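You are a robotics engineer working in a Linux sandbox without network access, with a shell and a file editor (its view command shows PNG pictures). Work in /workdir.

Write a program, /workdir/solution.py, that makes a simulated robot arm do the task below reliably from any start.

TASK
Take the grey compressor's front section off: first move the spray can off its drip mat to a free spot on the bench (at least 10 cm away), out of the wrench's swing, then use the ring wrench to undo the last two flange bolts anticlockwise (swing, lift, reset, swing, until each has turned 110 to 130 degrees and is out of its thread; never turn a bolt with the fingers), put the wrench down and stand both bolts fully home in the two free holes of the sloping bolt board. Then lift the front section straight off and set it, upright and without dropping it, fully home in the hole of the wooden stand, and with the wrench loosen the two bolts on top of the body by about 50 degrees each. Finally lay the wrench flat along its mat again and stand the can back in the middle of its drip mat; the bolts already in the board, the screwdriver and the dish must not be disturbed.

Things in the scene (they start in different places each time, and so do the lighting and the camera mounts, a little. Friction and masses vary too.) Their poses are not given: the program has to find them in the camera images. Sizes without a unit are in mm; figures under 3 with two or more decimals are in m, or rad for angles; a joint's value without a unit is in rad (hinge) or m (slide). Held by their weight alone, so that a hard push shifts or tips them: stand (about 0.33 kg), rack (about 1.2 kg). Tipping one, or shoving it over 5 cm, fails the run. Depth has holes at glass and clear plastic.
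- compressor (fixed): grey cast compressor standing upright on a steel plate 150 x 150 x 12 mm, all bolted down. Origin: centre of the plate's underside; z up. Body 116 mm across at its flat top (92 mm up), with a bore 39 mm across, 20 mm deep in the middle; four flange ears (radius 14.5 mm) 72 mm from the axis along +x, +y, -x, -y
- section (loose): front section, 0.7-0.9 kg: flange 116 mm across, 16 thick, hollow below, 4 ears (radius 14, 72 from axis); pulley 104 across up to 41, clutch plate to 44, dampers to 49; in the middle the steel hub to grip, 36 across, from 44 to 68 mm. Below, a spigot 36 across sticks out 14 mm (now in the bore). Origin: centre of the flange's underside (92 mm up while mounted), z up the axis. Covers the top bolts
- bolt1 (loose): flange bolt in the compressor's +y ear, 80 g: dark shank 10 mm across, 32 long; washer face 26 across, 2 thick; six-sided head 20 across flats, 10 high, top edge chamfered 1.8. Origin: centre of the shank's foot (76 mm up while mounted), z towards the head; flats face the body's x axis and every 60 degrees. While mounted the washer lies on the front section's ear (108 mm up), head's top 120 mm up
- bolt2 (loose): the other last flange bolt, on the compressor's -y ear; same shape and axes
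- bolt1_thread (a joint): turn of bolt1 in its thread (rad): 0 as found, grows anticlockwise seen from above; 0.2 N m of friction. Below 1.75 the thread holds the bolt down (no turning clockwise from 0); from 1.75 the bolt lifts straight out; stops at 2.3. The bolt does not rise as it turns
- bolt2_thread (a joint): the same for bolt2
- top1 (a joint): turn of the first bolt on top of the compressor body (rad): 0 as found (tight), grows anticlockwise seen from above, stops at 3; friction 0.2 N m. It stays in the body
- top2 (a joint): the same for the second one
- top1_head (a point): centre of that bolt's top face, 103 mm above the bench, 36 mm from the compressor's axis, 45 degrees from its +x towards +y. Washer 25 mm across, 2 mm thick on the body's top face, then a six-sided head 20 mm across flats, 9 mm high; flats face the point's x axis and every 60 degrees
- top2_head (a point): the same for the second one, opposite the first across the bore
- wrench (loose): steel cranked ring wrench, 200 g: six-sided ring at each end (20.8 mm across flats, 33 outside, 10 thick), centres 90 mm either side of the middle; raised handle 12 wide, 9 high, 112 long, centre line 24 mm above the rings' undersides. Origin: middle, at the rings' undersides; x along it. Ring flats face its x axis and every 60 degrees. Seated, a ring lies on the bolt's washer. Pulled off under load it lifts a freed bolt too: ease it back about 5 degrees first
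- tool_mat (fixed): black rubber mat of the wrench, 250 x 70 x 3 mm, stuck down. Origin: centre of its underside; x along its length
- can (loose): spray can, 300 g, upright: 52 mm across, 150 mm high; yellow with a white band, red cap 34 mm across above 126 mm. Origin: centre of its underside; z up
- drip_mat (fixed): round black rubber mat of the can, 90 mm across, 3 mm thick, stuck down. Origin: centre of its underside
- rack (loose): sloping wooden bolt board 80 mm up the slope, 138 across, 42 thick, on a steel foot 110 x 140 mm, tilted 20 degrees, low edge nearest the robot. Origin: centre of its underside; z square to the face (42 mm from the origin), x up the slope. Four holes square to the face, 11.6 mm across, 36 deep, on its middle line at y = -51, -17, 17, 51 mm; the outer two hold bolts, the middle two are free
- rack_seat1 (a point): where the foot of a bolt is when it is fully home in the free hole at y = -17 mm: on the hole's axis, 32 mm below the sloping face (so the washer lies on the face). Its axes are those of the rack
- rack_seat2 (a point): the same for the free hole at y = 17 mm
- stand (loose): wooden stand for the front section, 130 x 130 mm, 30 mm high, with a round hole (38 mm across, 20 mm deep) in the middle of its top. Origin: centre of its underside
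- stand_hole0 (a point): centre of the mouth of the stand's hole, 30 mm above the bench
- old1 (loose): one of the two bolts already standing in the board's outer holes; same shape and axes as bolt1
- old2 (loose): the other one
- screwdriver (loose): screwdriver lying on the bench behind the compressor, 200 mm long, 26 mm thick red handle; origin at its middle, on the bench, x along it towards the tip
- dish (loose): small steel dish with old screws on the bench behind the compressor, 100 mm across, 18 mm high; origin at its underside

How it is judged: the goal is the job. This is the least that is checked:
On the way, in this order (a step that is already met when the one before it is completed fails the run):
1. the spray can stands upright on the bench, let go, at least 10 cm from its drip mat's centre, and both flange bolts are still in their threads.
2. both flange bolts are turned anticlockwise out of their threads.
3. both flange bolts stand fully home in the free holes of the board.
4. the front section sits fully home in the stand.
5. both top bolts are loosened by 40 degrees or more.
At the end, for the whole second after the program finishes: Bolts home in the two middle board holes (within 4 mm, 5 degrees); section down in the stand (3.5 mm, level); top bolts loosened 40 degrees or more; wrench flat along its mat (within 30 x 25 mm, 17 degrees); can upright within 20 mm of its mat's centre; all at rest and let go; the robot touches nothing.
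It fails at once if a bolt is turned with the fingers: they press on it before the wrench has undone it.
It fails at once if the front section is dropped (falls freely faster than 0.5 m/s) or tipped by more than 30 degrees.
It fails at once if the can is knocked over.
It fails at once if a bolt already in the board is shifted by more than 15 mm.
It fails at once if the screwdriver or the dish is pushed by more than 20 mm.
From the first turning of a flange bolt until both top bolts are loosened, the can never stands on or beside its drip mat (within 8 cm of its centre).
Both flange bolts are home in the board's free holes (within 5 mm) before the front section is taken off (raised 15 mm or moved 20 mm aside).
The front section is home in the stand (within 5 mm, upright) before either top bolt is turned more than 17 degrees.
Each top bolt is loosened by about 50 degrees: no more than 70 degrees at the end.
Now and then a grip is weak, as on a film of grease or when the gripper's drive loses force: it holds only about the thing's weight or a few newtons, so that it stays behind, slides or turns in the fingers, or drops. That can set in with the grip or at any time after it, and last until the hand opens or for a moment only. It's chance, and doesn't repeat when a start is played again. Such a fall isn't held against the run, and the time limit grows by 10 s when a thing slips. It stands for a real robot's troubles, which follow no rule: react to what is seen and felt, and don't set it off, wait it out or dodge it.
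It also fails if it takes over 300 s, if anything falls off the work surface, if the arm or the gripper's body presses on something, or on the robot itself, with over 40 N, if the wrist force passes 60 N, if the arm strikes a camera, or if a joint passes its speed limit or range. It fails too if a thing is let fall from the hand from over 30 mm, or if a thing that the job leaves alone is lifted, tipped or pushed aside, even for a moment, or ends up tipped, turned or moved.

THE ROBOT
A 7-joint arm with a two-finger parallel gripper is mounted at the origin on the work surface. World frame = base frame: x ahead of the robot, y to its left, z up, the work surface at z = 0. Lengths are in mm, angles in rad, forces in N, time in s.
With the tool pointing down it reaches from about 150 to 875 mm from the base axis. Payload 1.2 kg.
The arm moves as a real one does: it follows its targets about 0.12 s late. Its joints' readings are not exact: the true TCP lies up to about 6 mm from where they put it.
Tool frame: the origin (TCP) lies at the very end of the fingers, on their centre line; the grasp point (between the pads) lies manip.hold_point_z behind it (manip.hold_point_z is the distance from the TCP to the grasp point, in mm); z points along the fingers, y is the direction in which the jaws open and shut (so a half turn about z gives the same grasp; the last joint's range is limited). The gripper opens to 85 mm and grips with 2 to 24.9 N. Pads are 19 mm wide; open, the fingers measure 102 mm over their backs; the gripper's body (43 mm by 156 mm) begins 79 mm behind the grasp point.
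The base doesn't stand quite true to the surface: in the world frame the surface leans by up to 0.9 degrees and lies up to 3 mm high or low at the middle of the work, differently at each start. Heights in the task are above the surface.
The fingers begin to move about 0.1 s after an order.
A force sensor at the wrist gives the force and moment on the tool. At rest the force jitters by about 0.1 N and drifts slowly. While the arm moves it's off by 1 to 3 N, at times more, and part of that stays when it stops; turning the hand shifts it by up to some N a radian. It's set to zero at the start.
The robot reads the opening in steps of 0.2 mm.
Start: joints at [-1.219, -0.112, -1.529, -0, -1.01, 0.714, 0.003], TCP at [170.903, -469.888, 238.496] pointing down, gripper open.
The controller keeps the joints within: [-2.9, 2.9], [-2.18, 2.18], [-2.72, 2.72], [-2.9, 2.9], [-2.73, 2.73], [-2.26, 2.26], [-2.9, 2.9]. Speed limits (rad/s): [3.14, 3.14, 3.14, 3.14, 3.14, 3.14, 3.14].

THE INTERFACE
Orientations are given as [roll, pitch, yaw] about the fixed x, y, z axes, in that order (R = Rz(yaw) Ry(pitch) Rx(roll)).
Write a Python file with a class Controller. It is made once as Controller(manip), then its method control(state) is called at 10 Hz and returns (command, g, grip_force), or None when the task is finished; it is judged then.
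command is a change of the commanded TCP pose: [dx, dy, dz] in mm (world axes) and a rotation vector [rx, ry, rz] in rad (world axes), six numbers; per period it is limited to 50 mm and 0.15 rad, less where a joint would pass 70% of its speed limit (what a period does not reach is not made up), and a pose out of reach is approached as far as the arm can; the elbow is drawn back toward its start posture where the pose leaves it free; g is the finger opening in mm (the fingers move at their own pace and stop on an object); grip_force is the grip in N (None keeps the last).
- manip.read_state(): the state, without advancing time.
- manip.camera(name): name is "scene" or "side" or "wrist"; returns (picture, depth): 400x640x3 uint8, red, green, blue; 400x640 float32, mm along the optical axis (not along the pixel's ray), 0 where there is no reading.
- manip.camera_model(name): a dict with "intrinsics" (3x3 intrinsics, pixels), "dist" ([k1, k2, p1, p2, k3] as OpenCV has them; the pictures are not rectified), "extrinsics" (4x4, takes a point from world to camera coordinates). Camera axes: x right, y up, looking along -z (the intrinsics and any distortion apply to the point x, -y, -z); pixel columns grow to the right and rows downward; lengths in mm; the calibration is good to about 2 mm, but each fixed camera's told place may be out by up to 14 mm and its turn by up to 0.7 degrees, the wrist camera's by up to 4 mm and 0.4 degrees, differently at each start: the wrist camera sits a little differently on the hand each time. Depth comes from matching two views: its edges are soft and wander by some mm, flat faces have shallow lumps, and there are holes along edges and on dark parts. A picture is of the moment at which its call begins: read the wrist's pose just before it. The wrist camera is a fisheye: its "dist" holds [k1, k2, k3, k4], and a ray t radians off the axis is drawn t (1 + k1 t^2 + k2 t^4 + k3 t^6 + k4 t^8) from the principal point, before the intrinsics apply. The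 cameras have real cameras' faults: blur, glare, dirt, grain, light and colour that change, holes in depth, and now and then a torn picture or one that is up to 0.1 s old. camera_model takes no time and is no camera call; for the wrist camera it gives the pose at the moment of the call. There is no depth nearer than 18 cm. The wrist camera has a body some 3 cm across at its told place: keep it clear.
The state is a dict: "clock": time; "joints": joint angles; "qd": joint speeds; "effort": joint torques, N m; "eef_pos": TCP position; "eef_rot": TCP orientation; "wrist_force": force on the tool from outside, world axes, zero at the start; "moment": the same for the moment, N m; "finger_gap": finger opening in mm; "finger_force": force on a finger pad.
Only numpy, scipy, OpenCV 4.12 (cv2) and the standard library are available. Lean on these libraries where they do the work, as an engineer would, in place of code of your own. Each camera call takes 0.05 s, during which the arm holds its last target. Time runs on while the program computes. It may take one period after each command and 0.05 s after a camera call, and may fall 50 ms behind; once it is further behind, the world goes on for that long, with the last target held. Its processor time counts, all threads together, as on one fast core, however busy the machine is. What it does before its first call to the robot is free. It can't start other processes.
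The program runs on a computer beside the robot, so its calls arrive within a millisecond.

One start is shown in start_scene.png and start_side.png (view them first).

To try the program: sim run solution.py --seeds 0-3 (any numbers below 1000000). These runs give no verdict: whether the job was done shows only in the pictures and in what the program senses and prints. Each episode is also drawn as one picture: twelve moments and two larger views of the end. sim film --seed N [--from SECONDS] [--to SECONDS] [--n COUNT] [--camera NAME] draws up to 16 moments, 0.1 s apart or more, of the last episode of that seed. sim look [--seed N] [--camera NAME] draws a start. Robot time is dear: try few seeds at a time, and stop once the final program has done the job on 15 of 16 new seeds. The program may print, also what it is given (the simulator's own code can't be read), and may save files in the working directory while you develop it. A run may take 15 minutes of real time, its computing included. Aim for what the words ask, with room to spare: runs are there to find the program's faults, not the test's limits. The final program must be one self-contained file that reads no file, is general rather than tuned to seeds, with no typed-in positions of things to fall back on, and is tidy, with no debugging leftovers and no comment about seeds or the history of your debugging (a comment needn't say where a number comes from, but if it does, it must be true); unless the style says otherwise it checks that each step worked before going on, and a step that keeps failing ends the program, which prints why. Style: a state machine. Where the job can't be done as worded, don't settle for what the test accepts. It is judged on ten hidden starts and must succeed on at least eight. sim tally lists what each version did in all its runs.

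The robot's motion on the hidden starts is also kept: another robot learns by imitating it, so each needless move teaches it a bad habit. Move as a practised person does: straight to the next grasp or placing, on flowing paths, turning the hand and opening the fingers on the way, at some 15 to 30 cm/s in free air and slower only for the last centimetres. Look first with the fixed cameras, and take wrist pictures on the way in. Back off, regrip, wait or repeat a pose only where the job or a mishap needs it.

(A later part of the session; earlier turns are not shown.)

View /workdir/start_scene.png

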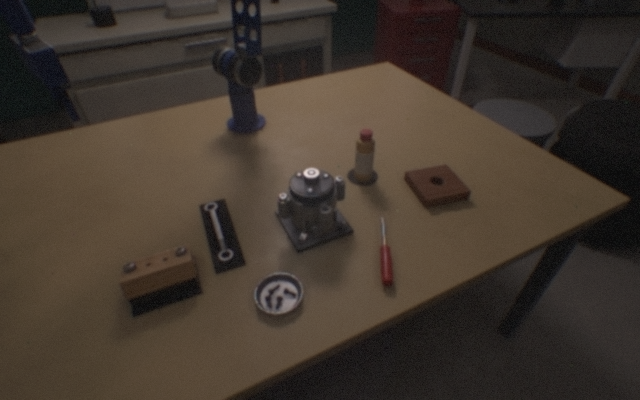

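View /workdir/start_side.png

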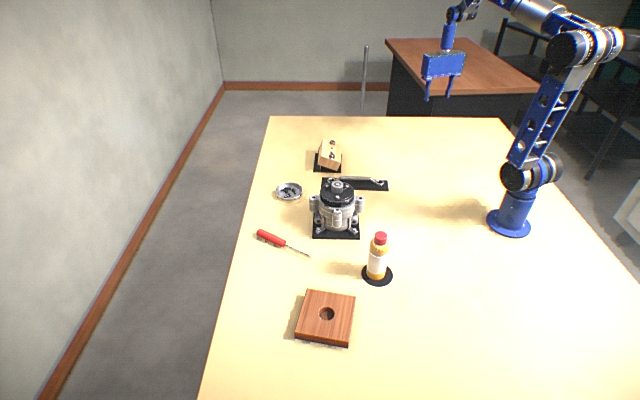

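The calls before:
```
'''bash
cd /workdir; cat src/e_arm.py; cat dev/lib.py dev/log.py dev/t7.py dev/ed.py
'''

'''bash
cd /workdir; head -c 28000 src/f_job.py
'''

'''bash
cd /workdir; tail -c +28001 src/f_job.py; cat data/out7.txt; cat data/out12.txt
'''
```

```text


# ---------------------------------------------------------------- the arm

class Setback(Exception):
    """A step did not work."""


Leg = namedtuple("Leg", "pose speed blend", defaults=(FAST, 40.0))      # blend: corner rounding at its end


def plan_path(start, legs):
    """One pose per period along straight legs with rounded corners and limited acceleration."""
    knots = np.array([[*pose[:3, 3], *TURN_LEVER * turn_between(start, pose)]
                      for pose in [start] + [leg.pose for leg in legs]])
    spans = np.diff(knots, axis=0)
    lengths = norm(spans, axis=1) + 1e-9
    spans /= lengths[:, None]
    cuts = [0.0] + [min(leg.blend, 0.5 * a, 0.5 * b) for leg, a, b in zip(legs, lengths, lengths[1:])] + [0.0]
    path, limit = [knots[:1]], [[CREEP]]
    for k, leg in enumerate(legs):
        begin, end = knots[k] + cuts[k] * spans[k], knots[k + 1] - cuts[k + 1] * spans[k]
        if norm(end - begin) > 1e-3:
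            path.append(np.linspace(begin, end, 41)[1:])
            limit.append(np.full(40, leg.speed))
        if cuts[k + 1] > 1e-3:
            u = np.linspace(0, 1, 17)[1:, None]
            path.append(knots[k + 1] + cuts[k + 1] * (u ** 2 * spans[k + 1] - (1 - u) ** 2 * spans[k]))
            bend = norm(spans[k + 1] - spans[k]) + 1e-6
            pace = norm(u * spans[k + 1] + (1 - u) * spans[k], axis=1)
            limit.append(np.clip(pace * np.sqrt(2 * ACCELERATION * cuts[k + 1] / bend),
                                 CREEP, max(leg.speed, legs[k + 1].speed)))
    if len(path) == 1:
        return [legs[-1].pose]
    path, speed = np.vstack(path), np.concatenate(limit)
    speed[-1] = min(speed[-1], CREEP)
    steps = norm(np.diff(path, axis=0), axis=1)

    def reachable(pace, distance):
        return np.sqrt(pace ** 2 + 2 * min(ACCELERATION, 200 + 9 * pace) * distance)

    for k in range(len(steps)):
        speed[k + 1] = min(speed[k + 1], reachable(speed[k], steps[k]))
    for k in reversed(range(len(steps))):
        speed[k] = min(speed[k], reachable(speed[k + 1], steps[k]))
    times = np.r_[0, np.cumsum(2 * steps / (speed[1:] + speed[:-1]))]
    ticks = np.linspace(0, times[-1], int(np.ceil(times[-1] / PERIOD)) + 1)
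    samples = np.stack([np.interp(np.r_[ticks, times[-1]], times, column) for column in path.T], 1)
    samples = ndimage.uniform_filter1d(samples, 3, axis=0, mode="nearest")     # keeps the wrist from ringing
    orientation = shifted(start, -start[:3, 3])
    return [pose_of(sample[:3], sample[3:] / TURN_LEVER) @ orientation for sample in samples]


class Arm:
    """Motion, grip and wrist camera. The moving methods are generators that yield one command a period."""

    def __init__(self, manip):
        self.manip = manip
        self.lens = Lens(manip.camera_model("wrist"), 2)
        self.mount_error = np.eye(4)
        self.target = hand_pose(START_POSITION, START_HEADING)
        self.opening = FULL_GAP
        self.held_width = None
        self.grip_failed = False
        self.trail, self.forces = deque(maxlen=5), deque(maxlen=4)
        self.sense(manip.read_state())

    def sense(self, state):
        self.pose = pose_of(state["eef_pos"], Rotation.from_euler("xyz", state["eef_rot"]).as_rotvec())
        self.force, self.moment = np.array(state["wrist_force"]), np.array(state["moment"])
        self.gap, self.squeeze = state["finger_gap"], state["finger_force"]

    @property
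    def steady_force(self):
        return np.median(self.forces, 0)

    @property
    def holding(self):
        return self.held_width is not None

    def look(self):
        self.sense(self.manip.read_state())
        told = inv(self.manip.camera_model("wrist")["extrinsics"]) @ FLIP
        camera = self.pose @ self.mount_error @ inv(self.pose) @ told
        return View(self.lens, camera, *self.manip.camera("wrist"), self.pose, self.gap)

    def step(self, pose):
        change = np.r_[pose[:3, 3] - self.target[:3, 3], turn_between(self.target, pose)]
        change /= max(1.0, norm(change[:3]) / 45, norm(change[3:]) / 0.148)
        moved = pose_of(rotvec=change[3:]) @ self.target
        moved[:3, 3] = self.target[:3, 3] + change[:3]
        self.target, force_before = moved, norm(self.force)
        yield change, self.opening, FULL_GRIP
        self.trail.append(self.pose)
        self.forces.append(self.force)
        if norm(self.force) > FORCE_LIMIT >= force_before:
            raise Setback("the hand met too much resistance")
        if self.holding:
            self.check_grip()

    def check_grip(self):
        if self.gap < 0.7 * self.held_width:
            self.held_width = None
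            raise Setback("it slid out of the fingers")
        if self.squeeze < 0.75 * FULL_GRIP and not self.grip_failed:
            self.grip_failed = True
            raise Setback("the grip has gone weak")

    def hold(self, periods):
        for _ in range(periods):
            yield from self.step(self.target)

    def halt(self):
        """Stop where the arm is, rather than where it was going."""
        yield from self.step(self.pose)

    def relax(self):
        """Stop pressing forward."""
        yield from self.step(self.target @ pose_of(apply(inv(self.target), self.pose[:3, 3])[2] * UP))

    def travel(self, *legs, until=None):
        """Follow the legs; returns True if `until` ended the move early."""
        for pose in plan_path(self.target, legs):
            yield from self.step(pose)
            if until and until():
                yield from self.relax()
                return True
        return False

    def insert(self, mouth, point, depth, speed, limit, patience=0):
        """Advance along the fingers until `point` of the tool is about `depth` past its place at the pose
        `mouth`, or meets a force of `limit`; short of the bottom that may last `patience` periods.
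        Before the mouth the hand slows down until it is in line.
        """
        rest, miss = self.steady_force, np.zeros(2)
        advance = (apply(inv(mouth) @ self.target, point) - point)[2]
        while advance < depth + 5:
            reached = apply(inv(mouth) @ self.pose, point) - point
            miss = (miss + reached[:2] * (reached[2] < 2)) / 2
            if advance < 0 and norm(reached[:2]) > 0.6:
                pace = np.clip(-4 * advance, 5, CREEP)
            else:
                pace = CREEP if reached[2] < 3 else np.clip(5 * (depth - advance), TOUCH, speed)
            advance += pace * PERIOD
            yield from self.step(mouth @ pose_of((*np.clip(-0.7 * miss, -1, 1), advance)))
            if (rest - self.force) @ mouth[:3, 2] > limit and advance > -3:
                patience -= 1
                if patience < 0 or advance > depth - 2:
                    yield from self.relax()
                    break

    def feeler(self, limit, place):
        """A test for the force against the fingertips growing by `limit` once the hand is near `place`."""
        free, near = deque([self.force], maxlen=7), False

        def touched():
            nonlocal near
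            near = near or norm((self.pose - place)[:3, 3]) < 8
            if not near:
                free.append(self.force)
            return near and (np.median(free, 0) - self.force) @ self.target[:3, 2] > limit

        return touched

    def grip(self, width):
        """Close on a thing of the given width."""
        self.opening = 0.0
        still = 0
        while still < 3 and self.squeeze < 0.95 * FULL_GRIP:
            before = self.gap
            yield from self.hold(1)
            still += before - self.gap < 0.5
        if abs(self.gap - width) > 3.5:
            raise Setback(f"the fingers closed to {self.gap:.1f} mm instead of {width:.0f}")
        self.held_width, self.grip_failed = width, False
        self.check_grip()

    def release(self, opening):
        self.held_width, self.opening = None, opening
        clear = min(opening - 1.5, self.gap + 7)
        for _ in range(8):
            yield from self.hold(1)
            if self.gap > clear:
                break
import sys,pickle,glob,time
for f in sorted(glob.glob('/workdir/src/*.py')): exec(open(f).read())
np.set_printoptions(suppress=True,linewidth=220,precision=2)
_L={};dbg=print
def load(seed):
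    f=open(f'/workdir/data/run{seed}.pkl','rb');V=[];S=[];P=[]
    while 1:
        try: r=pickle.load(f)
        except Exception: break
        if r[0]=='view':
            k=r[3]['intrinsics'][0,0]
            if k not in _L: _L[k]=Lens(r[3],2 if r[7] is not None else 1)
            if r[6] is None: r=r[:5]+pickle.load(open(r[5],'rb'))+r[7:]
            v=View(_L[k],r[4],r[5],r[6].astype('f4')/20,r[7],r[8]);v.t=r[2];v.n=r[1];v.fits=[];V.append(v)
        elif r[0]=='fit': V[r[1]].fits.append(r[2:])
        elif r[0]=='st': S.append(r[1:])
        else: P.append(r[1:])
    return V,S,P
def draw(v,fits=None):
    im=v.picture[...,::-1];im=(255*(im/255.)**.75).astype('u1').copy()
    for k,(o,g,p,s) in enumerate(v.fits if fits is None else fits):
        for u in v.project(apply(p,o[:,:3])):
            if 0<=u[0]<639 and 0<=u[1]<399: im[int(u[1]+.5),int(u[0]+.5)]=[(0,255,0),(0,0,255),(255,255,0)][k%3]
    return cv2.putText(im,'%d t=%.1f '%(v.n,v.t)+' '.join('%.2f'%f[3] for f in v.fits),(5,392),0,.55,(255,255,255),1)
def sheet(ims,cols=3,name='a'):
    ims=list(ims);ims+=[ims[0]*0]*(-len(ims)%cols)
    cv2.imwrite(f'/workdir/pics/{name}.png',np.vstack([np.hstack(ims[i:i+cols]) for i in range(0,len(ims),cols)]))
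def hand(st): return pose_of(st['eef_pos'],Rotation.from_euler('xyz',st['eef_rot']).as_rotvec())
def trace(S,a,b):
    f=lambda v,p=1:' '.join(f'%{p+4}.{p}f'%x for x in v)
    for st,T,g in S:
        if a<=st['clock']<=b:
            H=hand(st);R=(H@DOWN)[:3,:3].T
            print('%.2f'%st['clock'],f(H[:3,3]),'h%.1f'%(heading_of(H)/DEG),'|e',f(R@(H-T)[:3,3]),'|r',f(R@turn_between(T,H)/DEG),'|F',f(R@st['wrist_force']),'|M',f(R@st['moment'],2),'|%.1f %.1f'%(st['finger_gap'],st['finger_force']))
if __name__=='__main__':
    V,S,P=load(sys.argv[2]);a,b=map(float,sys.argv[3:5])
    if sys.argv[1]=='tr': trace(S,a,b)
    else: sheet([draw(v) for v in V if a<=v.t<=b and v.hand is not None][:15])

# ---- dev logging
import pickle as _pk, builtins as _b, time as _t, traceback as _tb
np.set_printoptions(suppress=True,linewidth=200,precision=2)
_C=Controller; _S={}
def print(*a):
    _b.print('%6.1f'%_S.get('t',0),*a); _w(('print',_S.get('t',0),' '.join(map(str,a))))
def _w(x):
    _pk.dump(x,_S['f']); _S['f'].flush()
_vi=View.__init__
def _init(s,lens,camera,picture,depth,hand=None,gap=None):
    _vi(s,lens,camera,picture,depth,hand,gap); _S['n']=s.n=_S.get('n',-1)+1
    fn='/workdir/data/v/%s_%d.pkl'%(_S['k'],s.n)
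    with open(fn,'wb') as f: _pk.dump((picture,(depth*20).clip(0,65535).astype('u2')),f)
    _w(('view',s.n,_S.get('t',0),dict(intrinsics=lens.matrix,dist=lens.dist),camera,fn,None,hand,gap))
View.__init__=_init
_vf=View.fit
def _fit(s,outline,guess,*a,**k):
    r=_vf(s,outline,guess,*a,**k); _w(('fit',s.n,outline,guess,r.pose,r.support)); return r
View.fit=_fit
class Controller(_C):
    def __init__(s,m):
        k='%d'%abs(m.camera_model('scene')['extrinsics'][0][3]*1000)
        _S['k']=k; _S['f']=open('/workdir/data/r_%s.pkl'%k,'wb'); _b.print('LOG',k); _C.__init__(s,m)
    def control(s,st):
        _S['t']=st['clock']; _w(('st',st,s.arm.target,s.arm.opening))
        try: return _C.control(s,st)
        except Exception: _b.print(_tb.format_exc()); return None

dbg=print
from lib import *
rng=np.random.default_rng(0)
n=lambda o:len(o)
K={len(box(125,35,0)):'wrench',len(box(65,65,0))+48:'stand',len(rack_marks())+len(box(40,69,0)):'rack',60:'can',100:'sec'}
def show(p): return 'None' if p is None else '%s y%.1f t%.1f'%(p[:3,3],yaw_of(p)/DEG,tilt_of(p)/DEG)
for sd in sys.argv[1:]:
    V,S,P=load(sd);done=set()
    for v in V:
        if v.hand is None: continue
        todo=[(K[len(f[0])],f[2]) for f in v.fits if len(f[0]) in K]
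        if v.hand[2,3]>190 and v.gap<13 and abs(v.hand[1,3])<50: todo.append(('comp',shifted(v.hand,(55,10,0))@DOWN))
        for k,p in todo:
            if k in done: continue
            done.add(k);g=upright((*(p[:2,3]+rng.uniform(-12,12,2)),0),wrap(yaw_of(p),np.pi/2));t=time.process_time()
            sup=[];of=v.fit
            def fit(*a,**kk): r=of(*a,**kk);sup.append(round(r.support,2));return r
            v.fit=fit
            r={'wrench':find_wrench,'stand':find_stand,'rack':find_rack,'can':find_can,'comp':find_compressor,'sec':find_loose_section}[k](v,g)
            s=show(r)+' %.0fms'%((time.process_time()-t)*1e3)
            if k=='wrench' and r is not None: s+=' mat '+show(find_tool_mat(v,r))
            if k=='can' and r is not None: s+=' mat '+show(find_drip_mat(v,r))
            print(sd,k,p[:3,3],'->',s,sup)
import glob
def rep(a,b,n=1):
    hits=[f for f in glob.glob('/workdir/src/*.py') if a in open(f).read()]
    assert len(hits)==1,(a,hits)
    s=open(hits[0]).read();assert n==0 or s.count(a)==n,(a,s.count(a));open(hits[0],'w').write(s.replace(a,b))
def cut(a,b,new):
    hits=[f for f in glob.glob('/workdir/src/*.py') if a in open(f).read()]
    assert len(hits)==1,(a,hits)
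    s=open(hits[0]).read();i=s.index(a);j=s.index(b,i+1) if b else len(s);open(hits[0],'w').write(s[:i]+new+s[j:])
```

```text


# ---------------------------------------------------------------- the job

class State(Enum):
    LOOK_AROUND = auto()
    FETCH_CAN = auto()
    SET_CAN = auto()
    FETCH_WRENCH = auto()
    LOCATE_BOLTS = auto()
    SEAT_RING = auto()
    SWING = auto()
    LAY_WRENCH = auto()
    FETCH_BOLT = auto()
    STAND_BOLT = auto()
    FETCH_SECTION = auto()
    SET_SECTION = auto()
    WITHDRAW = auto()
    RECOVER_CAN = auto()
    RECOVER_WRENCH = auto()
    RECOVER_BOLT = auto()
    RECOVER_SECTION = auto()
    DONE = auto()


AFTER_SETBACK = {
    State.FETCH_CAN: State.RECOVER_CAN,
    State.SET_CAN: State.RECOVER_CAN,
    State.FETCH_WRENCH: State.RECOVER_WRENCH,
    State.LOCATE_BOLTS: State.RECOVER_WRENCH,
    State.SEAT_RING: State.RECOVER_WRENCH,
    State.SWING: State.RECOVER_WRENCH,
    State.LAY_WRENCH: State.RECOVER_WRENCH,
    State.FETCH_BOLT: State.RECOVER_BOLT,
    State.STAND_BOLT: State.RECOVER_BOLT,
    State.FETCH_SECTION: State.RECOVER_SECTION,
    State.SET_SECTION: State.RECOVER_SECTION,
}


@dataclass(eq=False)
class Bolt:
    """Angles are in the frame of `head`."""
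    head: np.ndarray            # pose of the top face's centre, x towards a flat as the bolt was found
    outward: float              # direction away from the compressor's axis
    on_flange: bool
    turned: float = 0.0
    in_doubt: bool = False      # whether `turned` needs checking against a picture

    @property
    def remaining(self):
        return (120 if self.on_flange else 50) * DEG - self.turned

    @property
    def finished(self):
        return self.remaining < 4 * DEG

    @property
    def stroke(self):
        """How far the next swing is to turn it."""
        return self.remaining if self.remaining < 66 * DEG else SIXTH

    @property
    def head_height(self):
        return 10.0 if self.on_flange else 9.0

    def starting_angle(self):
        """The wrench's direction that fits the head and leaves room for the swing, handle towards the robot."""
        half_swing = (self.stroke + RING_PLAY) / 2
        room = (106 if self.on_flange else 150) * DEG
        middles = wrap(self.turned + SIXTH * np.arange(6) + half_swing)
        middles = middles[np.abs(wrap(middles + np.pi - self.outward)) + half_swing < room]
        return min(middles, key=lambda middle: abs(middle + yaw_of(self.head))) - half_swing


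class Controller:
    """Each state is a generator method of the same name: it yields commands and returns the next state."""

    def __init__(self, manip):
        self.manip = manip
        self.arm = Arm(manip)
        self.departure = []         # legs by which the hand leaves its last place; the next move starts with them
        self.in_hand = None         # pose of the held thing in the tool frame
        self.free_force = None      # wrist force just before the present contact
        self.rough, self.raised = {}, None
        self.can = self.drip_mat = self.wrench = self.tool_mat = self.bolt = None
        self.compressor = self.section = self.rack = self.stand = None
        self.to_turn, self.to_stand, self.top_bolts = [], [], []
        self.ring_over = None       # the bolt on or over which the ring is
        self.section_home = False
        self.machine = self.run()

    def control(self, state):
        self.arm.sense(state)
        return next(self.machine, None)

    def run(self):
        state, setbacks = State.LOOK_AROUND, Counter()
        while state is not State.DONE:
            try:
                state = yield from getattr(self, state.name.lower())()
            except Setback as setback:
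                setbacks[state] += 1
                print(f"{state.name}: {setback}")
                if setbacks[state] > MAX_SETBACKS:
                    print(f"Giving up: {state.name} keeps failing.")
                    return
                self.departure = []
                state = AFTER_SETBACK.get(state, state)
        print("Job done.")

    # -------- helpers

    def go(self, *legs, **watch):
        legs, self.departure = (*self.departure, *legs), []
        return (yield from self.arm.travel(*legs, **watch))

    def leave_upwards(self, *stages):
        """Have the next move start straight up, in stages of (height, speed, blend)."""
        self.departure = [Leg(shifted(self.arm.target, rise * UP), *rest) for rise, *rest in stages]

    def descend_to(self, pose, clearance):
        """Go to a pose, coming in from `clearance` above it unless the hand is over it already."""
        start = self.departure[-1].pose if self.departure else self.arm.target
        far = norm((pose - start)[:2, 3]) > 40
        yield from self.go(*[Leg(shifted(pose, clearance * UP), FAST, 60)] * int(far), Leg(pose))

    def sight(self, what, finder, agreement=1.5):
        """Take wrist pictures until two agree on a pose, so that no torn or stale one is believed."""
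        seen = []
        for _ in range(6):
            view = self.arm.look()
            found = finder(view)
            if found is None:
                yield from self.arm.hold(1)
            elif any(norm((found - earlier)[:3, 3]) < agreement for earlier in seen):
                return found, view
            else:
                seen.append(found)
        raise Setback(f"cannot see the {what}")

    def correct_survey(self, name, seen):
        """Shift all rough poses by the fixed camera's error on one thing."""
        error = (seen - self.rough[name])[:3, 3] - MAT_THICKNESS * UP
        self.rough = {key: shifted(pose, error) for key, pose in self.rough.items()}
        self.raised = self.raised + error

    @property
    def rack_side(self):
        return np.sign((self.rough["rack"] - self.rough["compressor"])[1, 3])

    # -------- looking round

    def look_around(self):
        view = self.arm.look()
        fingers = find_fingers(view)
        for name in ("scene", "side"):
            model = self.manip.camera_model(name)
            found, self.raised = survey(View(Lens(model, 1), inv(model["extrinsics"]) @ FLIP, *self.manip.camera(name)))
            self.rough = {**found, **self.rough}
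            missing = {"compressor", "can", "tool_mat", "rack", "stand"} - set(self.rough)
            if not missing:
                break
        yield from self.arm.hold(1)
        if missing or fingers.support < 0.5:
            raise Setback(f"cannot see the {', '.join(sorted(missing)) or 'fingers'}")
        self.arm.mount_error = inv(fingers.pose) @ view.hand
        self.can = self.rough["can"]
        return State.FETCH_CAN

    # -------- the can

    def parking_spot(self):
        """The nearest place that is clear of everything, the wrench's swing included."""
        mat, compressor = self.drip_mat[:3, 3], self.rough["compressor"][:3, 3]
        rings = np.vstack([radius * along(np.arange(0, 360, 10) * DEG) for radius in (135, 160, 185, 210)])
        spots = apply(self.drip_mat, rings - MAT_THICKNESS * UP)
        room = np.partition(norm(spots[:, None, :2] - self.raised[::10, :2], axis=2), 2, axis=1)[:, 2]
        reach = norm(spots[:, :2], axis=1)
        margin = np.min([room - 110, norm(spots - compressor, axis=1) - 340, reach - 340, 620 - reach], 0)
        return shifted(self.drip_mat, spots[np.argmax(np.minimum(margin, 15) - 0.1 * norm(spots - mat, axis=1))] - mat)

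    def fetch_can(self):
        arm = self.arm
        arm.opening = FULL_GAP
        yield from self.go(Leg(hand_pose(self.can[:3, 3] + (CAN_HEIGHT + 55) * UP, 0)))
        self.can, view = yield from self.sight("can", lambda view: find_can(view, upright(self.can[:3, 3])))
        if self.drip_mat is None:
            self.drip_mat = find_drip_mat(view, self.can)
            if self.drip_mat is None:
                raise Setback("cannot see the drip mat")
            self.correct_survey("can", self.can)
        grasp = self.can @ pose_of(80 * UP) @ DOWN
        yield from self.go(Leg(shifted(grasp, 80 * UP), FAST, 15), Leg(grasp, BRISK))
        self.in_hand = inv(grasp) @ self.can
        self.free_force = arm.steady_force
        yield from arm.grip(CAN_WIDTH)
        self.leave_upwards((3, CREEP, 0), (20, NEAR, 10))
        return State.SET_CAN

    def set_can(self):
        arm, start = self.arm, self.arm.target
        goal = (self.drip_mat if self.section_home else self.parking_spot()) @ inv(self.in_hand)
        touched, loads = arm.feeler(2, goal), []

        def landed():
            if arm.pose[2, 3] > max(start[2, 3], goal[2, 3]) + 6:
                loads.append((self.free_force - arm.force)[2])
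                if len(loads) > 1 and max(loads[-2:]) < max(0.8, np.median(loads) - 1.8):
                    raise Setback("the can's weight has left the hand")
            return touched()

        if not (yield from self.go(Leg(shifted(goal, 20 * UP), BRISK, 10), Leg(shifted(goal, 3 * UP), NEAR, 0),
                                   Leg(shifted(goal, -12 * UP), CREEP), until=landed)):
            raise Setback("the can was not felt to land")
        yield from self.let_go_of_can()
        return State.WITHDRAW if self.section_home else State.FETCH_WRENCH

    def let_go_of_can(self):
        self.can = upright((*(self.arm.pose @ self.in_hand)[:2, 3], self.can[2, 3]))
        yield from self.arm.release(FULL_GAP)
        self.leave_upwards((118, FAST, 30))

    def recover_can(self):
        """Go back over where its foot may have caught, stand it there and let go."""
        arm = self.arm
        if arm.opening == 0:
            arm.held_width, back = None, arm.trail[-4]
            down = shifted(back, (self.can - back @ self.in_hand)[2, 3] * UP)
            yield from arm.halt()
            yield from self.go(Leg(back, BRISK))
            yield from self.go(Leg(shifted(down, -4 * UP), SLOW), until=lambda: (arm.force - self.free_force)[2] > 1)
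            yield from self.let_go_of_can()
        return State.FETCH_CAN

    # -------- the wrench

    def fetch_wrench(self):
        arm = self.arm
        guess = self.rough["tool_mat"] if self.tool_mat is None else self.tool_mat
        yield from self.descend_to(shifted(guess @ DOWN, 110 * UP), 73)
        wrench, view = yield from self.sight("wrench", lambda view: find_wrench(view, guess))
        if self.tool_mat is None:
            self.tool_mat = find_tool_mat(view, wrench)
            if self.tool_mat is None:
                raise Setback("cannot see the wrench's mat")
            self.correct_survey("tool_mat", self.tool_mat)
        dbg('wrench on mat', (inv(self.tool_mat) @ wrench)[:3, 3], yaw_of(inv(self.tool_mat) @ wrench) / DEG)
        return (yield from self.take_wrench(wrench))

    def take_wrench(self, wrench):
        arm = self.arm
        arm.opening = 32
        grasp = wrench @ pose_of((4, 0, HANDLE_HEIGHT - self.manip.hold_point_z)) @ DOWN
        yield from self.go(Leg(grasp @ pose_of(-30 * UP), FAST, 15), Leg(grasp, NEAR))
        self.wrench, self.in_hand = wrench, inv(grasp) @ wrench
        yield from arm.grip(HANDLE_WIDTH)
        self.track_wrench(slide=1.5)
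        self.lift_wrench()
        return self.next_with_wrench()

    def next_with_wrench(self):
        if self.compressor is None:
            return State.LOCATE_BOLTS
        return State.SEAT_RING if self.to_turn else State.LAY_WRENCH

    def lift_wrench(self):
        """Have the next move start with the wrench rising to where it clears the compressor."""
        self.ring_over = None
        clear = self.rough["compressor"][2, 3] + (TOP_BOLT_TOP + 22 if self.section_home else HUB_TOP + 12)
        rise = max(clear - (self.arm.target @ self.in_hand)[2, 3], 20)
        self.leave_upwards((4, CREEP, 0), (rise, CARRY, min(50, rise - 16)))

    def track_wrench(self, view=None, slide=0.4):
        """Bring the wrench's pose in the hand up to date; returns the picture used."""
        for _ in range(3):
            view = view or self.arm.look()
            wrench = find_held_wrench(view, view.hand @ self.in_hand, slide)
            if wrench is not None:
                self.in_hand = inv(view.hand) @ wrench
                dbg('   ring', apply(self.in_hand, (90, 0, 0)), turn_between(DOWN, self.in_hand) / DEG)
                if tilt_of(DOWN @ self.in_hand) < 9 * DEG:
                    return view
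            view = None
        self.arm.grip_failed = True
        raise Setback("the wrench has shifted in the fingers")

    def ring_at(self, bolt, place, angle):
        """The hand's pose that puts the underside of the working ring at `place` from a bolt's top."""
        return bolt.head @ upright(place, angle) @ pose_of((-RING_OFFSET, 0, 0)) @ inv(self.in_hand)

    def ring_from(self, bolt):
        """Where the underside of the working ring now is, from a bolt's top."""
        return inv(bolt.head) @ self.arm.pose @ self.in_hand @ pose_of((RING_OFFSET, 0, 0))

    def locate_bolts(self):
        rough = self.rough["compressor"]
        side = np.sign((self.tool_mat - rough)[1, 3])
        yield from self.go(Leg(hand_pose(rough[:3, 3] + (-55, -8, HUB_TOP + 42), 0), CARRY))
        self.compressor, _ = yield from self.sight("compressor", lambda view: find_compressor(view, rough))
        self.section = self.compressor @ pose_of(BODY_TOP * UP)
        dbg('comp', self.compressor[:3, 3], yaw_of(self.compressor) / DEG, (self.compressor - rough)[:3, 3])
        self.to_turn = [Bolt(self.compressor @ pose_of(EAR_RADIUS * along(a) + FLANGE_BOLT_TOP * UP), a, True)
                        for a in (-side * np.pi / 2, side * np.pi / 2)]
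        self.to_stand = self.to_turn[::-1]
        self.top_bolts = [Bolt(self.compressor @ pose_of(TOP_BOLT_RADIUS * along(a) + TOP_BOLT_TOP * UP), a, False)
                          for a in (45 * DEG, -135 * DEG)]
        return State.SEAT_RING

    def approach_bolt(self, bolt):
        """Bring the ring close beside a bolt and look at it; returns the leg that leads on over it."""
        angle = bolt.starting_angle()
        high, low = (58, 32) if bolt.on_flange else (22, 20)
        aside = 31 * along(angle + np.pi / 2)
        aside *= 1 if aside @ self.ring_from(bolt)[:3, 3] > 0 else -1
        if self.ring_over is not None:
            last = self.departure[-1].pose
            self.departure.append(Leg(shifted(last, (high - 9) * UP), CARRY, 20))
        yield from self.go(Leg(self.ring_at(bolt, aside + high * UP, angle), FAST, 20),
                           Leg(self.ring_at(bolt, aside + low * UP, angle), BRISK))
        self.ring_over = None
        head, view = yield from self.sight("bolt", lambda view: find_spot(view, bolt.head, 7), 0.6)
        dbg('spot', (inv(bolt.head) @ head)[:2, 3], 'flats', wrap(find_flats(view, head) - bolt.turned, SIXTH) / DEG)
        bolt.head = head
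        if bolt.in_doubt:
            bolt.turned, bolt.in_doubt = nearest(find_flats(view, head), bolt.turned, SIXTH), False
        self.track_wrench(view)
        return Leg(self.ring_at(bolt, (low - 3) * UP, bolt.starting_angle()), BRISK, 10)

    def seat_ring(self):
        arm, bolt = self.arm, self.to_turn[0]
        if self.ring_over is bolt:
            arc = np.linspace(yaw_of(self.ring_from(bolt)), bolt.starting_angle(), 7)[2:-1]
            legs = [Leg(self.ring_at(bolt, z * UP, angle)) for angle, z in zip(arc, (13, 15, 14, 12))]
        else:
            legs = [(yield from self.approach_bolt(bolt))]
        if bolt.finished:
            self.to_turn.pop(0)
            self.lift_wrench()
            return self.next_with_wrench()
        self.ring_over = bolt
        for twist in np.array([0, 0, -7, 7, -16, 16]) * DEG:
            angle = bolt.starting_angle() + twist
            yield from self.go(*legs, Leg(self.ring_at(bolt, 6 * UP, angle), BRISK))
            head = find_spot(self.track_wrench(), bolt.head, 1.8)
            dbg('hover', head is not None and (inv(bolt.head) @ head)[:2, 3])
            aim = (bolt.head if head is None else (head + bolt.head) / 2)[:3, 3]     # the ring shades the spot
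            ring, self.free_force = apply(self.in_hand, (RING_OFFSET, 0, 0)), arm.steady_force
            yield from arm.insert(shifted(arm.target, aim - apply(arm.target, ring)), ring, bolt.head_height, CREEP, 1.4, 1)
            head = find_spot(self.track_wrench(), bolt.head, 2.5)
            dbg('seat', self.ring_from(bolt)[:3, 3], head is not None and (inv(bolt.head) @ head)[:2, 3])
            bolt.head = bolt.head if head is None else head
            if self.ring_from(bolt)[2, 3] < 3.5 - bolt.head_height:
                return State.SWING
            legs = []
        bolt.in_doubt = True
        raise Setback("the ring does not go on the bolt")

    def swing(self):
        arm, bolt = self.arm, self.to_turn[0]
        ring, fitting, before = self.ring_from(bolt), bolt.starting_angle(), bolt.turned
        seated = shifted(inv(bolt.head) @ arm.pose, (*-ring[:2, 3], 0))
        sweep = fitting + bolt.stroke + RING_PLAY + GRIP_GIVE - yaw_of(ring)

        def swung(angle, rise):
            return bolt.head @ upright(rise * UP, angle) @ seated

        def count_turn():
            bolt.turned = before + max(0, yaw_of(self.ring_from(bolt)) - fitting - RING_PLAY)

        rest_force, rest_moment, torques, rise = arm.force, arm.moment, [], 0.8
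        bolt.in_doubt = True
        shares = np.linspace(0, 1, 7 + int(sweep / (7 * DEG)))[1:]
        for share in (*shares ** 2 * (3 - 2 * shares), 1):
            yield from arm.step(swung(share * sweep, rise))
            count_turn()
            rise = np.clip(rise + 0.3 * ((arm.force - self.free_force)[2] - 0.7), 0, 3)     # rest lightly on the washer
            lever = (arm.pose - bolt.head)[:3, 3] / 1000
            torques.append(-(arm.moment - rest_moment + np.cross(lever, arm.force - rest_force))[2])
        self.track_wrench()
        count_turn()
        depth = -self.ring_from(bolt)[2, 3]
        dbg('swung', round(bolt.turned / DEG, 1), round(depth, 1), np.percentile(torques, 70).round(2))
        if np.percentile(torques, 70) < 0.11:
            bolt.turned = before
            raise Setback("the wrench swung without turning the bolt")
        if depth < 4:
            raise Setback("the ring rode up the bolt's head")
        bolt.in_doubt = False
        eased = sweep - 8 * DEG
        self.departure = [Leg(swung(eased, rise), NEAR, 0.1), Leg(swung(eased, 9 - ring[2, 3]), SLOW, 4)]
        if bolt.finished:
            self.to_turn.pop(0)
        return self.next_with_wrench()

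    def put_wrench_on_mat(self):
        arm = self.arm
        goal, last = self.tool_mat @ inv(self.in_hand), self.departure[-1].pose
        clear = shifted(last, (8 if self.section_home else 22) * UP)
        landed = yield from self.go(Leg(clear, CARRY, 10), Leg(shifted(goal, (clear - goal)[2, 3] * UP), FAST, 60),
                                    Leg(shifted(goal, 3 * UP), CARRY, 0), Leg(shifted(goal, -8 * UP), CREEP),
                                    until=arm.feeler(2.5, goal))
        dbg('wrench down', landed, (arm.pose - goal)[:3, 3])
        self.wrench, self.ring_over = self.tool_mat, None
        yield from arm.release(32)
        return landed

    def lay_wrench(self):
        if not (yield from self.put_wrench_on_mat()):
            raise Setback("the wrench was not felt to land")
        self.leave_upwards((170, FAST, 60))
        return State.FETCH_CAN if self.section_home else State.FETCH_BOLT

    def recover_wrench(self):
        """Carry on if the grip is sound; otherwise put the wrench down, find it and grip it afresh."""
        arm, bolt = self.arm, self.ring_over
        yield from arm.halt()
        if arm.opening == 0:
            just_lifted = norm((arm.target @ self.in_hand - self.wrench)[:2, 3]) < 25
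            if arm.holding and bolt is not None and self.ring_from(bolt)[2, 3] < -3:
                load = max(wrap(yaw_of(self.ring_from(bolt)) - bolt.turned, SIXTH), 0)
                yield from self.go(Leg(bolt.head @ upright(0, -0.8 * load) @ inv(bolt.head) @ arm.target, NEAR))
            if arm.holding and not arm.grip_failed:
                self.lift_wrench()
                return self.next_with_wrench()
            if arm.holding and just_lifted:
                yield from self.go(Leg(self.wrench @ inv(self.in_hand), BRISK))
            elif arm.holding:
                self.lift_wrench()
                yield from self.put_wrench_on_mat()
            elif not just_lifted:
                self.wrench = arm.target @ self.in_hand
            yield from arm.release(32)
        self.ring_over = None
        place = self.rough["tool_mat"] if self.wrench is None else self.wrench
        guess = upright((*place[:2, 3], self.rough["tool_mat"][2, 3]), yaw_of(place))
        vantage = shifted(guess @ DOWN, (115 if place[2, 3] < 30 else 215) * UP)
        self.leave_upwards((max((vantage - arm.target)[2, 3], 0), FAST, 30))
        yield from self.go(Leg(vantage))
        wrench, _ = yield from self.sight("wrench", lambda view: find_wrench(view, guess))
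        dbg('found', wrench[:3, 3], tilt_of(wrench) / DEG)
        return (yield from self.take_wrench(wrench))

    # -------- the flange bolts

    def fetch_bolt(self):
        arm, bolt = self.arm, self.to_stand[0]
        arm.opening = 32
        guess = bolt.head @ upright(0, nearest(bolt.turned + np.pi / 2, self.rack_side * np.pi / 2, SIXTH))
        yield from self.descend_to(shifted(guess @ DOWN, 25 * UP), 41)
        head, view = yield from self.sight("bolt", lambda view: find_spot(view, guess, 7), 0.8)
        dbg('bolt', (head - guess)[:2, 3], 'turned', 120 + wrap(find_flats(view, shifted(bolt.head, (head - guess)[:3, 3])), SIXTH) / DEG)
        self.bolt, self.in_hand = head, inv(pose_of(-8.5 * UP) @ DOWN)
        yield from self.go(Leg(head @ inv(self.in_hand), NEAR))
        yield from arm.grip(BOLT_FLATS)
        self.track_bolt(standing=True)
        self.free_force = arm.force
        self.leave_upwards((6, CREEP, 0), (SHANK_LENGTH + 3, NEAR, 0))
        return State.STAND_BOLT

    def track_bolt(self, view=None, standing=False):
        """Bring the bolt's pose in the hand up to date; returns the picture used.

        The spot gives only a line of sight: a standing bolt's height is known, a hanging one can only slide down.
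        """
        for _ in range(3):
            view = view or self.arm.look()
            head = find_spot(view, view.hand @ self.in_hand, 4.5)
            if head is not None:
                eye, spot = apply(inv(view.hand), [view.camera[:3, 3], head[:3, 3]])
                known = 2 if standing else 0
                self.in_hand[:3, 3] = eye + (spot - eye) * (self.in_hand[known, 3] - eye[known]) / (spot - eye)[known]
                dbg('   head', self.in_hand[:3, 3])
                return view
            view = None
        raise Setback("the bolt has shifted in the fingers")

    def bolt_route(self):
        """Legs that take the held bolt clear of the compressor, over its hub if the board is on the far side."""
        here, axis = self.arm.target, self.compressor[:3, 3]
        offset = (here[:3, 3] - axis) * (1, 1, 0)
        if offset[1] * self.rack_side > 50:
            return [Leg(shifted(here, axis + offset + 172 * UP - here[:3, 3]), CARRY, 15)] * int(norm(offset) < 110)
        beyond = (0, EAR_RADIUS * self.rack_side, 0)
        return [Leg(shifted(here, axis + place + (HUB_TOP + 52) * UP - here[:3, 3]), CARRY, 25) for place in (offset, beyond)]

    @property
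    def free_hole(self):
        """The hole for the next bolt; the one away from the camera comes first, to leave the other in sight."""
        return np.array([0, self.rack_side * (-17 if len(self.to_stand) == 2 else 17), 0])

    def foot_at(self, face, place):
        """The hand's pose that holds the bolt square to the board, its foot at `place` from the face's centre."""
        return face @ upright(place + BOLT_LENGTH * UP, self.rack_side * np.pi / 2) @ inv(self.in_hand)

    def stand_bolt(self):
        arm, side, hole = self.arm, self.rack_side, self.free_hole

        def check_pull():
            if (self.free_force - arm.force)[2] > 8:
                raise Setback("the bolt does not come out")

        def find_board(view):
            hide_bolt(view, view.hand @ self.in_hand)
            return find_rack(view, self.rough["rack"]) if self.rack is None else refine_rack(view, self.rack)

        if self.rack is None:
            vantage = self.foot_at(self.rough["rack"] @ pose_of(60 * UP, (0, -RACK_SLOPE, 0)), (0, -45 * side, 50))
        else:
            vantage = self.foot_at(self.rack, hole + (0, -10 * side, 40))
        yield from self.go(*self.bolt_route(), Leg(vantage, CARRY), until=check_pull)
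        self.rack, view = yield from self.sight("board", find_board, 0.6)
        dbg('rack', self.rack[:3, 3], yaw_of(self.rack) / DEG, (self.rack - self.rough['rack'])[:3, 3])
        landmark = find_spot(view, self.rack @ pose_of((0, 51 * side, BOLT_LENGTH - SHANK_LENGTH)), 3)
        self.track_bolt(view)
        legs = [Leg(self.foot_at(self.rack, hole + 22 * UP), BRISK, 8)]
        for offset in (0, 0, *1.3 * along(side * np.array([90, -90, 30, 150, -30, -150]) * DEG)):
            yield from self.go(*legs, Leg(self.foot_at(self.rack, hole + offset + 7 * UP), NEAR))
            view = self.track_bolt()
            again = None if landmark is None else find_spot(view, landmark, 4)
            if again is not None:       # the hole is hidden by now, so follow the outer bolt
                dbg('drift', (inv(landmark) @ again)[:2, 3])
                self.rack, landmark = shifted(self.rack, (again - landmark)[:3, 3]), again
            foot = apply(self.in_hand, -BOLT_LENGTH * UP)
            yield from arm.insert(self.foot_at(self.rack, hole + offset), foot, SHANK_LENGTH, SLOW, 4, 1)
            self.track_bolt()
            reached = apply(inv(self.rack) @ arm.pose @ self.in_hand, -BOLT_LENGTH * UP)
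            dbg('insert', reached - hole)
            if reached[2] < 3 - SHANK_LENGTH:
                return (yield from self.let_go_of_bolt())
            legs = []
        raise Setback("the bolt does not go into its hole")

    def let_go_of_bolt(self):
        yield from self.arm.release(32)
        self.to_stand.pop(0)
        self.bolt = None
        out = self.arm.target @ pose_of(-30 * UP)
        self.departure = [Leg(out, FAST, 15), Leg(shifted(out, (0, -70 * self.rack_side, 95)))]
        return State.FETCH_BOLT if self.to_stand else State.FETCH_SECTION

    def recover_bolt(self):
        """A bolt still in its ear goes back down to be gripped afresh; one on its way is carried on."""
        arm = self.arm
        yield from arm.halt()
        if arm.opening > 0 and self.bolt is None:
            return State.FETCH_BOLT
        lifted = (arm.target @ self.in_hand - self.bolt)[:3, 3]
        if arm.holding and (norm(lifted[:2]) > 5 or lifted[2] > SHANK_LENGTH - 6):
            return State.STAND_BOLT
        if arm.holding:
            yield from self.go(Leg(self.bolt @ inv(self.in_hand), SLOW), until=lambda: (arm.force - self.free_force)[2] > 4)
            yield from arm.release(32)
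            return State.FETCH_BOLT
        yield from arm.release(32)
        seat = self.bolt
        if self.rack is not None and norm((arm.target - self.rack)[:2, 3]) < 70:
            seat = self.foot_at(self.rack, self.free_hole - SHANK_LENGTH * UP) @ self.in_hand
        if norm((arm.target - seat)[:2, 3]) < 70:
            yield from self.go(Leg(seat @ pose_of(60 * UP) @ DOWN))
            if bolt_stands_at(arm.look(), seat):
                return State.FETCH_BOLT if seat is self.bolt else (yield from self.let_go_of_bolt())
        yield from self.go(Leg(hand_pose((*arm.target[:2, 3], 230), 0)))
        yield from arm.hold(3)
        arm.look()
        return State.DONE

    # -------- the front section

    def fetch_section(self):
        arm = self.arm
        hold = upright(51 * UP, -yaw_of(self.section)) @ DOWN
        yield from self.go(Leg(shif
```

```text
ted(self.section @ hold, 48 * UP)))
        arm.opening = 54
        self.section, _ = yield from self.sight("front section", lambda view: refine_section(view, self.section))
        grasp = self.section @ hold
        yield from self.go(Leg(grasp @ pose_of(-25 * UP), NEAR, 8), Leg(grasp, NEAR))
        self.in_hand = inv(hold)
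        yield from arm.grip(HUB_WIDTH)
        self.section, view = yield from self.sight("front section", lambda view: refine_section(view, self.section))
        self.in_hand = inv(view.hand) @ self.section
        dbg('section', self.in_hand[:3, 3])
        self.leave_upwards((SPIGOT_LENGTH + 6, CREEP, 0))
        return State.SET_SECTION

    def track_section(self, view):
        """Bring the section's pose in the hand up to date, and mask it in the picture."""
        section = find_held_section(view, self.in_hand)
        self.in_hand = self.in_hand if section is None else section
        dbg('   held', section is not None, apply(self.in_hand, -SPIGOT_LENGTH * UP))
        hide_section(view, view.hand @ self.in_hand)
        return view

    def spigot_at(self, place):
        """The hand's pose that holds the section upright, its spigot's end at `place` from the hole's mouth."""
        yaw = yaw_of(self.section) - yaw_of(self.stand)
        return self.stand @ upright(place + (STAND_HEIGHT + SPIGOT_LENGTH) * UP, yaw) @ inv(self.in_hand)

    def is_home(self, section):
        place = inv(self.stand) @ section
        dbg('home?', place[:3, 3], tilt_of(place) / DEG)
        return norm(place[:2, 3]) < 8 and place[2, 3] < STAND_HEIGHT + 3.5 and tilt_of(place) < 4 * DEG

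    def set_section(self):
        arm, rough = self.arm, self.rough["stand"]
        rise = (self.compressor - arm.target @ self.in_hand)[2, 3] + TOP_BOLT_TOP + SPIGOT_LENGTH + 20
        lifted = shifted(arm.target, rise * UP)
        aside = (self.compressor - rough)[:3, 3] * (1, 1, 0)
        vantage = hand_pose((*(rough[:3, 3] + 150 * aside / norm(aside))[:2], lifted[2, 3]), 0)
        yield from self.go(Leg(lifted, NEAR, 10), Leg(vantage, CARRY))
        self.stand, _ = yield from self.sight("stand", lambda view: find_stand(self.track_section(view), rough))
        dbg('stand', self.stand[:3, 3], (self.stand - self.rough['stand'])[:3, 3])
        legs = [Leg(self.spigot_at(45 * UP), CARRY, 25)]
        for offset in (0, 0, *1.5 * along(np.arange(6) * SIXTH)):
            yield from self.go(*legs, Leg(self.spigot_at(offset + 8 * UP), NEAR))
            closer = refine_stand(self.track_section(arm.look()), self.stand)
            dbg('drift', closer is not None and (closer - self.stand)[:3, 3])
            self.stand = self.stand if closer is None else closer
            spigot = apply(self.in_hand, -SPIGOT_LENGTH * UP)
            yield from arm.insert(self.spigot_at(offset + 0 * UP), spigot, SPIGOT_LENGTH + 3, CREEP, 5)
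            self.track_section(arm.look())
            if self.is_home(arm.pose @ self.in_hand):
                yield from arm.release(54)
                self.leave_upwards((60, FAST, 30))
                return self.after_section()
            legs = []
        raise Setback("the front section does not go into the stand")

    def after_section(self):
        self.section_home, self.to_turn = True, self.top_bolts
        return State.FETCH_WRENCH

    def recover_section(self):
        """A section barely lifted goes back down to be gripped afresh; one on its way is carried on."""
        arm = self.arm
        yield from arm.halt()
        if arm.opening == 0:
            held = arm.target @ self.in_hand
            if arm.holding and norm((held - self.section)[:3, 3]) > SPIGOT_LENGTH - 2:
                return State.SET_SECTION
            if arm.holding:
                yield from self.go(Leg(self.section @ inv(self.in_hand), SLOW))
                yield from arm.release(54)
                return State.FETCH_SECTION
            self.section = held
            yield from arm.release(54)
        below = upright((*self.section[:2, 3], self.compressor[2, 3]))
        yield from self.go(Leg(hand_pose(below[:3, 3] + (HUB_TOP + 75) * UP, 0)))
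        self.section, _ = yield from self.sight("front section", lambda view: find_loose_section(view, below))
        dbg('found', self.section[:3, 3], tilt_of(self.section) / DEG)
        return self.after_section() if self.stand is not None and self.is_home(self.section) else State.FETCH_SECTION

    def withdraw(self):
        yield from self.go(Leg(hand_pose(self.can[:3, 3] + (CAN_HEIGHT + 55) * UP, 0)))
        self.can, _ = yield from self.sight("can", lambda view: find_can(view, self.can))
        dbg('can', (self.can - self.drip_mat)[:3, 3])
        return State.DONE if norm((self.can - self.drip_mat)[:2, 3]) < 10 else State.FETCH_CAN
seed 7: ran (130.27 s, 1.37 s of it while the program computed)
  peaks (forces smoothed over 0.04 s; joint_speed as a share of its limit): {'wrist_N': 8.46, 'joint_speed': 0.63}
  printed:
    LOG 264986
      13.2 wrench on mat [ 6.79 -0.1   0.  ] 1.3046428424522216
      14.7    ring [-85.28  -0.37  17.76] [-0.05  3.35  0.28]
      17.1 comp [584.07  20.42   4.89] -7.005662877356885 [-15.58   1.42   3.92]
      19.0 spot [-1.49  0.73] flats 0.02764034467180485
      19.0    ring [-85.09   0.07  14.91] [-0.36  1.55  0.05]
      19.9    ring [-85.08  -0.17  14.21] [-0.54  1.1   0.22]
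      19.9 hover [-0.34 -0.45]
      21.6    ring [-85.4    0.13  12.86] [-0.73  0.24  0.09]
      21.6 seat [  0.48  -0.53 -12.49] [-0.02 -0.52]
      23.3    ring [-85.45  -0.22   8.32] [-0.69 -2.63  0.3 ]
      23.3 swung 60.5 6.6 0.2
      25.6    ring [-84.82  -0.48  14.16] [-0.92  1.09  0.45]
      25.6 hover [-0.06 -0.68]
      26.8    ring [-85.3    0.04  12.88] [-1.02  0.27  0.17]
      26.8 seat [  0.4   -0.33 -12.77] [ 0.02 -0.74]
      28.6    ring [-85.74  -0.39   7.49] [-0.88 -3.14  0.41]
      28.6 swung 120.5 6.4 0.23
      30.9 spot [-0.02  0.19] flats -0.19377052538884038
      30.9    ring [-84.98  -0.67   9.38] [-0.91 -1.96  0.57]
      31.8    ring [-85.4    0.29   8.86] [-1.24 -2.28 -0.03]
      31.8 hover [ 0.54 -0.45]
      33.0    ring [-85.73   0.64   6.97] [-1.48 -3.47 -0.29]
      33.0 seat [ 0.98 -0.13 -6.38] [ 0.43 -0.84]
      33.5    ring [-84.73   0.15  10.27] [-1.63 -1.4  -0.  ]
      33.5 hover False
      34.4    ring [-84.46  -0.65   9.07] [-1.46 -2.17  0.45]
      34.4 seat [ 0.23 -0.63 -4.51] [-0.4  -0.34]
      35.0    ring [-86.74   0.36   3.16] [-1.67 -5.84 -0.29]
      35.0 hover False
      36.3    ring [-85.47  -0.39   5.57] [-1.42 -4.39  0.26]
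      36.3 seat [ -1.59  -0.17 -10.02] [-0.32  0.28]
      38.1    ring [-86.67  -0.2    1.66] [-1.1  -6.82  0.2 ]
      38.1 swung 60.3 5.3 0.2
      40.4    ring [-86.85   0.39   2.91] [-1.47 -6.01 -0.24]
      40.4 hover [ 0.51 -0.34]
      41.4    ring [-87.17   0.72   0.91] [-1.73 -7.24 -0.44]
      41.4 seat [ 0.34 -0.05 -6.21] [-0.15 -0.71]
      42.0    ring [-86.31   0.62   4.29] [-1.88 -5.16 -0.37]
      42.0 hover False
      42.9    ring [-87.63   0.94  -3.39] [-2.06 -9.91 -0.59]
      42.9    ring [-87.73   0.96  -3.4 ] [-2.2  -9.91 -0.57]
      42.9    ring [-87.74   0.99  -3.2 ] [-2.33 -9.79 -0.55]
      42.9 SEAT_RING: the wrench has shifted in the fingers
      46.0 wrench down True [-0.28  0.27  1.37]
      47.5 found [ 494.59 -204.86    4.02] 1.013764940958174
      49.0    ring [-84.88  -0.38  17.61] [-0.11  3.25  0.29]
      51.2 spot [ 0.36 -0.13] flats -2.0335299962210582
      51.2    ring [-84.04  -0.39  21.16] [-0.17  5.53  0.31]
      52.1    ring [-85.1   -0.48  16.43] [0.17 2.51 0.28]
      52.1 hover [-0.46  0.08]
      53.9    ring [-85.52  -0.3   14.22] [0.34 1.1  0.14]
      53.9 seat [  1.31   0.15 -12.11] [-0.01 -0.06]
      55.6    ring [-85.48  -1.44  13.47] [0.36 0.63 0.84]
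      55.6 swung 119.9 10.2 0.09
      55.6 SWING: the wrench swung without turning the bolt
      58.6 spot [0.01 1.3 ] flats -2.55349532914396
      58.6    ring [-84.95  -0.27  15.6 ] [0.16 1.98 0.15]
      59.6    ring [-85.01  -0.39  15.12] [0.3  1.69 0.18]
      59.6 hover [-0.39  0.17]
      61.0    ring [-85.39  -0.22  14.31] [0.47 1.17 0.06]
      61.0 seat [  0.73   0.21 -12.49] [-0.22  0.12]
      62.8    ring [-85.34  -0.92  13.2 ] [0.55 0.47 0.47]
      62.8 swung 120.4 10.5 0.21
      66.0 wrench down True [ 0.66 -0.11  0.37]
      69.0 bolt [0.29 0.36] turned 133.3833317273985
      70.1    head [-0.56 -0.07 -8.5 ]
      70.3 STAND_BOLT: the grip has gone weak
      71.5 bolt [0.3  0.21] turned 137.6645166081766
      72.6    head [-0.21 -0.05 -8.5 ]
      75.2 rack [ 561.31 -361.89   61.39] -8.553523845179082 [-5.96  6.29 60.42]
      75.2    head [-0.21 -0.2  -8.38]
      76.2    head [-0.21 -0.29 -8.31]
      76.2 drift [ 0.12 -0.69]
      78.2    head [-0.21 -0.22 -8.55]
      78.2 insert [  0.2   -0.78 -31.22]
      81.1 bolt [ 1.11 -0.4 ] turned 115.5636256821313
      82.2    head [-0.81 -0.12 -8.5 ]
      85.9 rack [ 561.77 -362.64   61.97] -8.60735592691324 [-5.5   5.54 61.  ]
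      85.9    head [-0.81 -0.22 -8.24]
      86.7    head [-0.81 -0.24 -8.26]
      86.7 drift [-0.03 -0.51]
      88.7    head [-0.81 -0.23 -8.46]
      88.7 insert [  0.86  -0.87 -31.06]
      93.1 section [ 0.31 -0.19 51.15]
      95.8    held True [ 0.7  -0.21 67.55]
      95.8    held True [ 0.61 -0.23 67.68]
      95.8 stand [598.62 369.45   9.61] [ -6.39 -12.14   8.64]
      97.3    held True [ 1.25 -0.21 67.36]
      97.3 drift [-2.46  0.03 -0.01]
      99.3    held True [ 1.88 -0.21 67.41]
      99.3 home? [-0.09 -0.81 27.93] 0.3420829973238686
     102.8 wrench on mat [0.73 0.27 0.05] 0.49221638363248066
     104.3    ring [-85.04  -0.46  17.97] [-0.05  3.49  0.31]
     107.1 spot [-1.86  0.55] flats 0.8669828704495077
     107.1    ring [-84.69  -0.25  19.99] [-0.02  4.79  0.24]
     108.0    ring [-84.79  -0.37  14.51] [-0.09  1.33  0.3 ]
     108.0 hover [ 0.44 -0.22]
     109.6    ring [-84.8   -0.23  13.42] [-0.23  0.63  0.22]
     109.6 seat [  1.06  -0.64 -11.36] [ 0.71 -0.32]
     111.2    ring [-85.05  -0.33  12.15] [ 0.1  -0.19  0.25]
     111.2 swung 50.7 8.3 0.21
     113.0 spot [-0.5  -0.23] flats -2.4243392281094893
     113.0    ring [-84.29  -0.14  10.65] [ 0.21 -1.14  0.13]
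     113.9    ring [-84.17   0.21  10.27] [-0.08 -1.39 -0.11]
     113.9 hover [0.27 0.24]
     115.3    ring [-84.52   0.23   9.1 ] [-0.28 -2.13 -0.11]
     115.3 seat [-0.02 -0.19 -8.14] [ 0.26 -0.49]
     116.8    ring [-85.61  -0.71   6.32] [-0.45 -3.86  0.44]
     116.8 swung 49.8 4.8 0.19
     119.7 wrench down True [-0.82  1.24  0.87]
     128.9 can [-1.16  2.45 -0.05]
     128.9 Job done.
seed 12: ran (22.62 s, 0.62 s of it while the program computed)
  peaks (forces smoothed over 0.04 s; joint_speed as a share of its limit): {'wrist_N': 5.01, 'joint_speed': 0.65}
  printed:
    LOG 225282
      12.2 FETCH_WRENCH: cannot see the wrench
      14.1 RECOVER_WRENCH: cannot see the wrench
      15.9 RECOVER_WRENCH: cannot see the wrench
      17.7 RECOVER_WRENCH: cannot see the wrench
      19.5 RECOVER_WRENCH: cannot see the wrench
      21.3 RECOVER_WRENCH: cannot see the wrench
      21.3 Giving up: RECOVER_WRENCH keeps failing.
```

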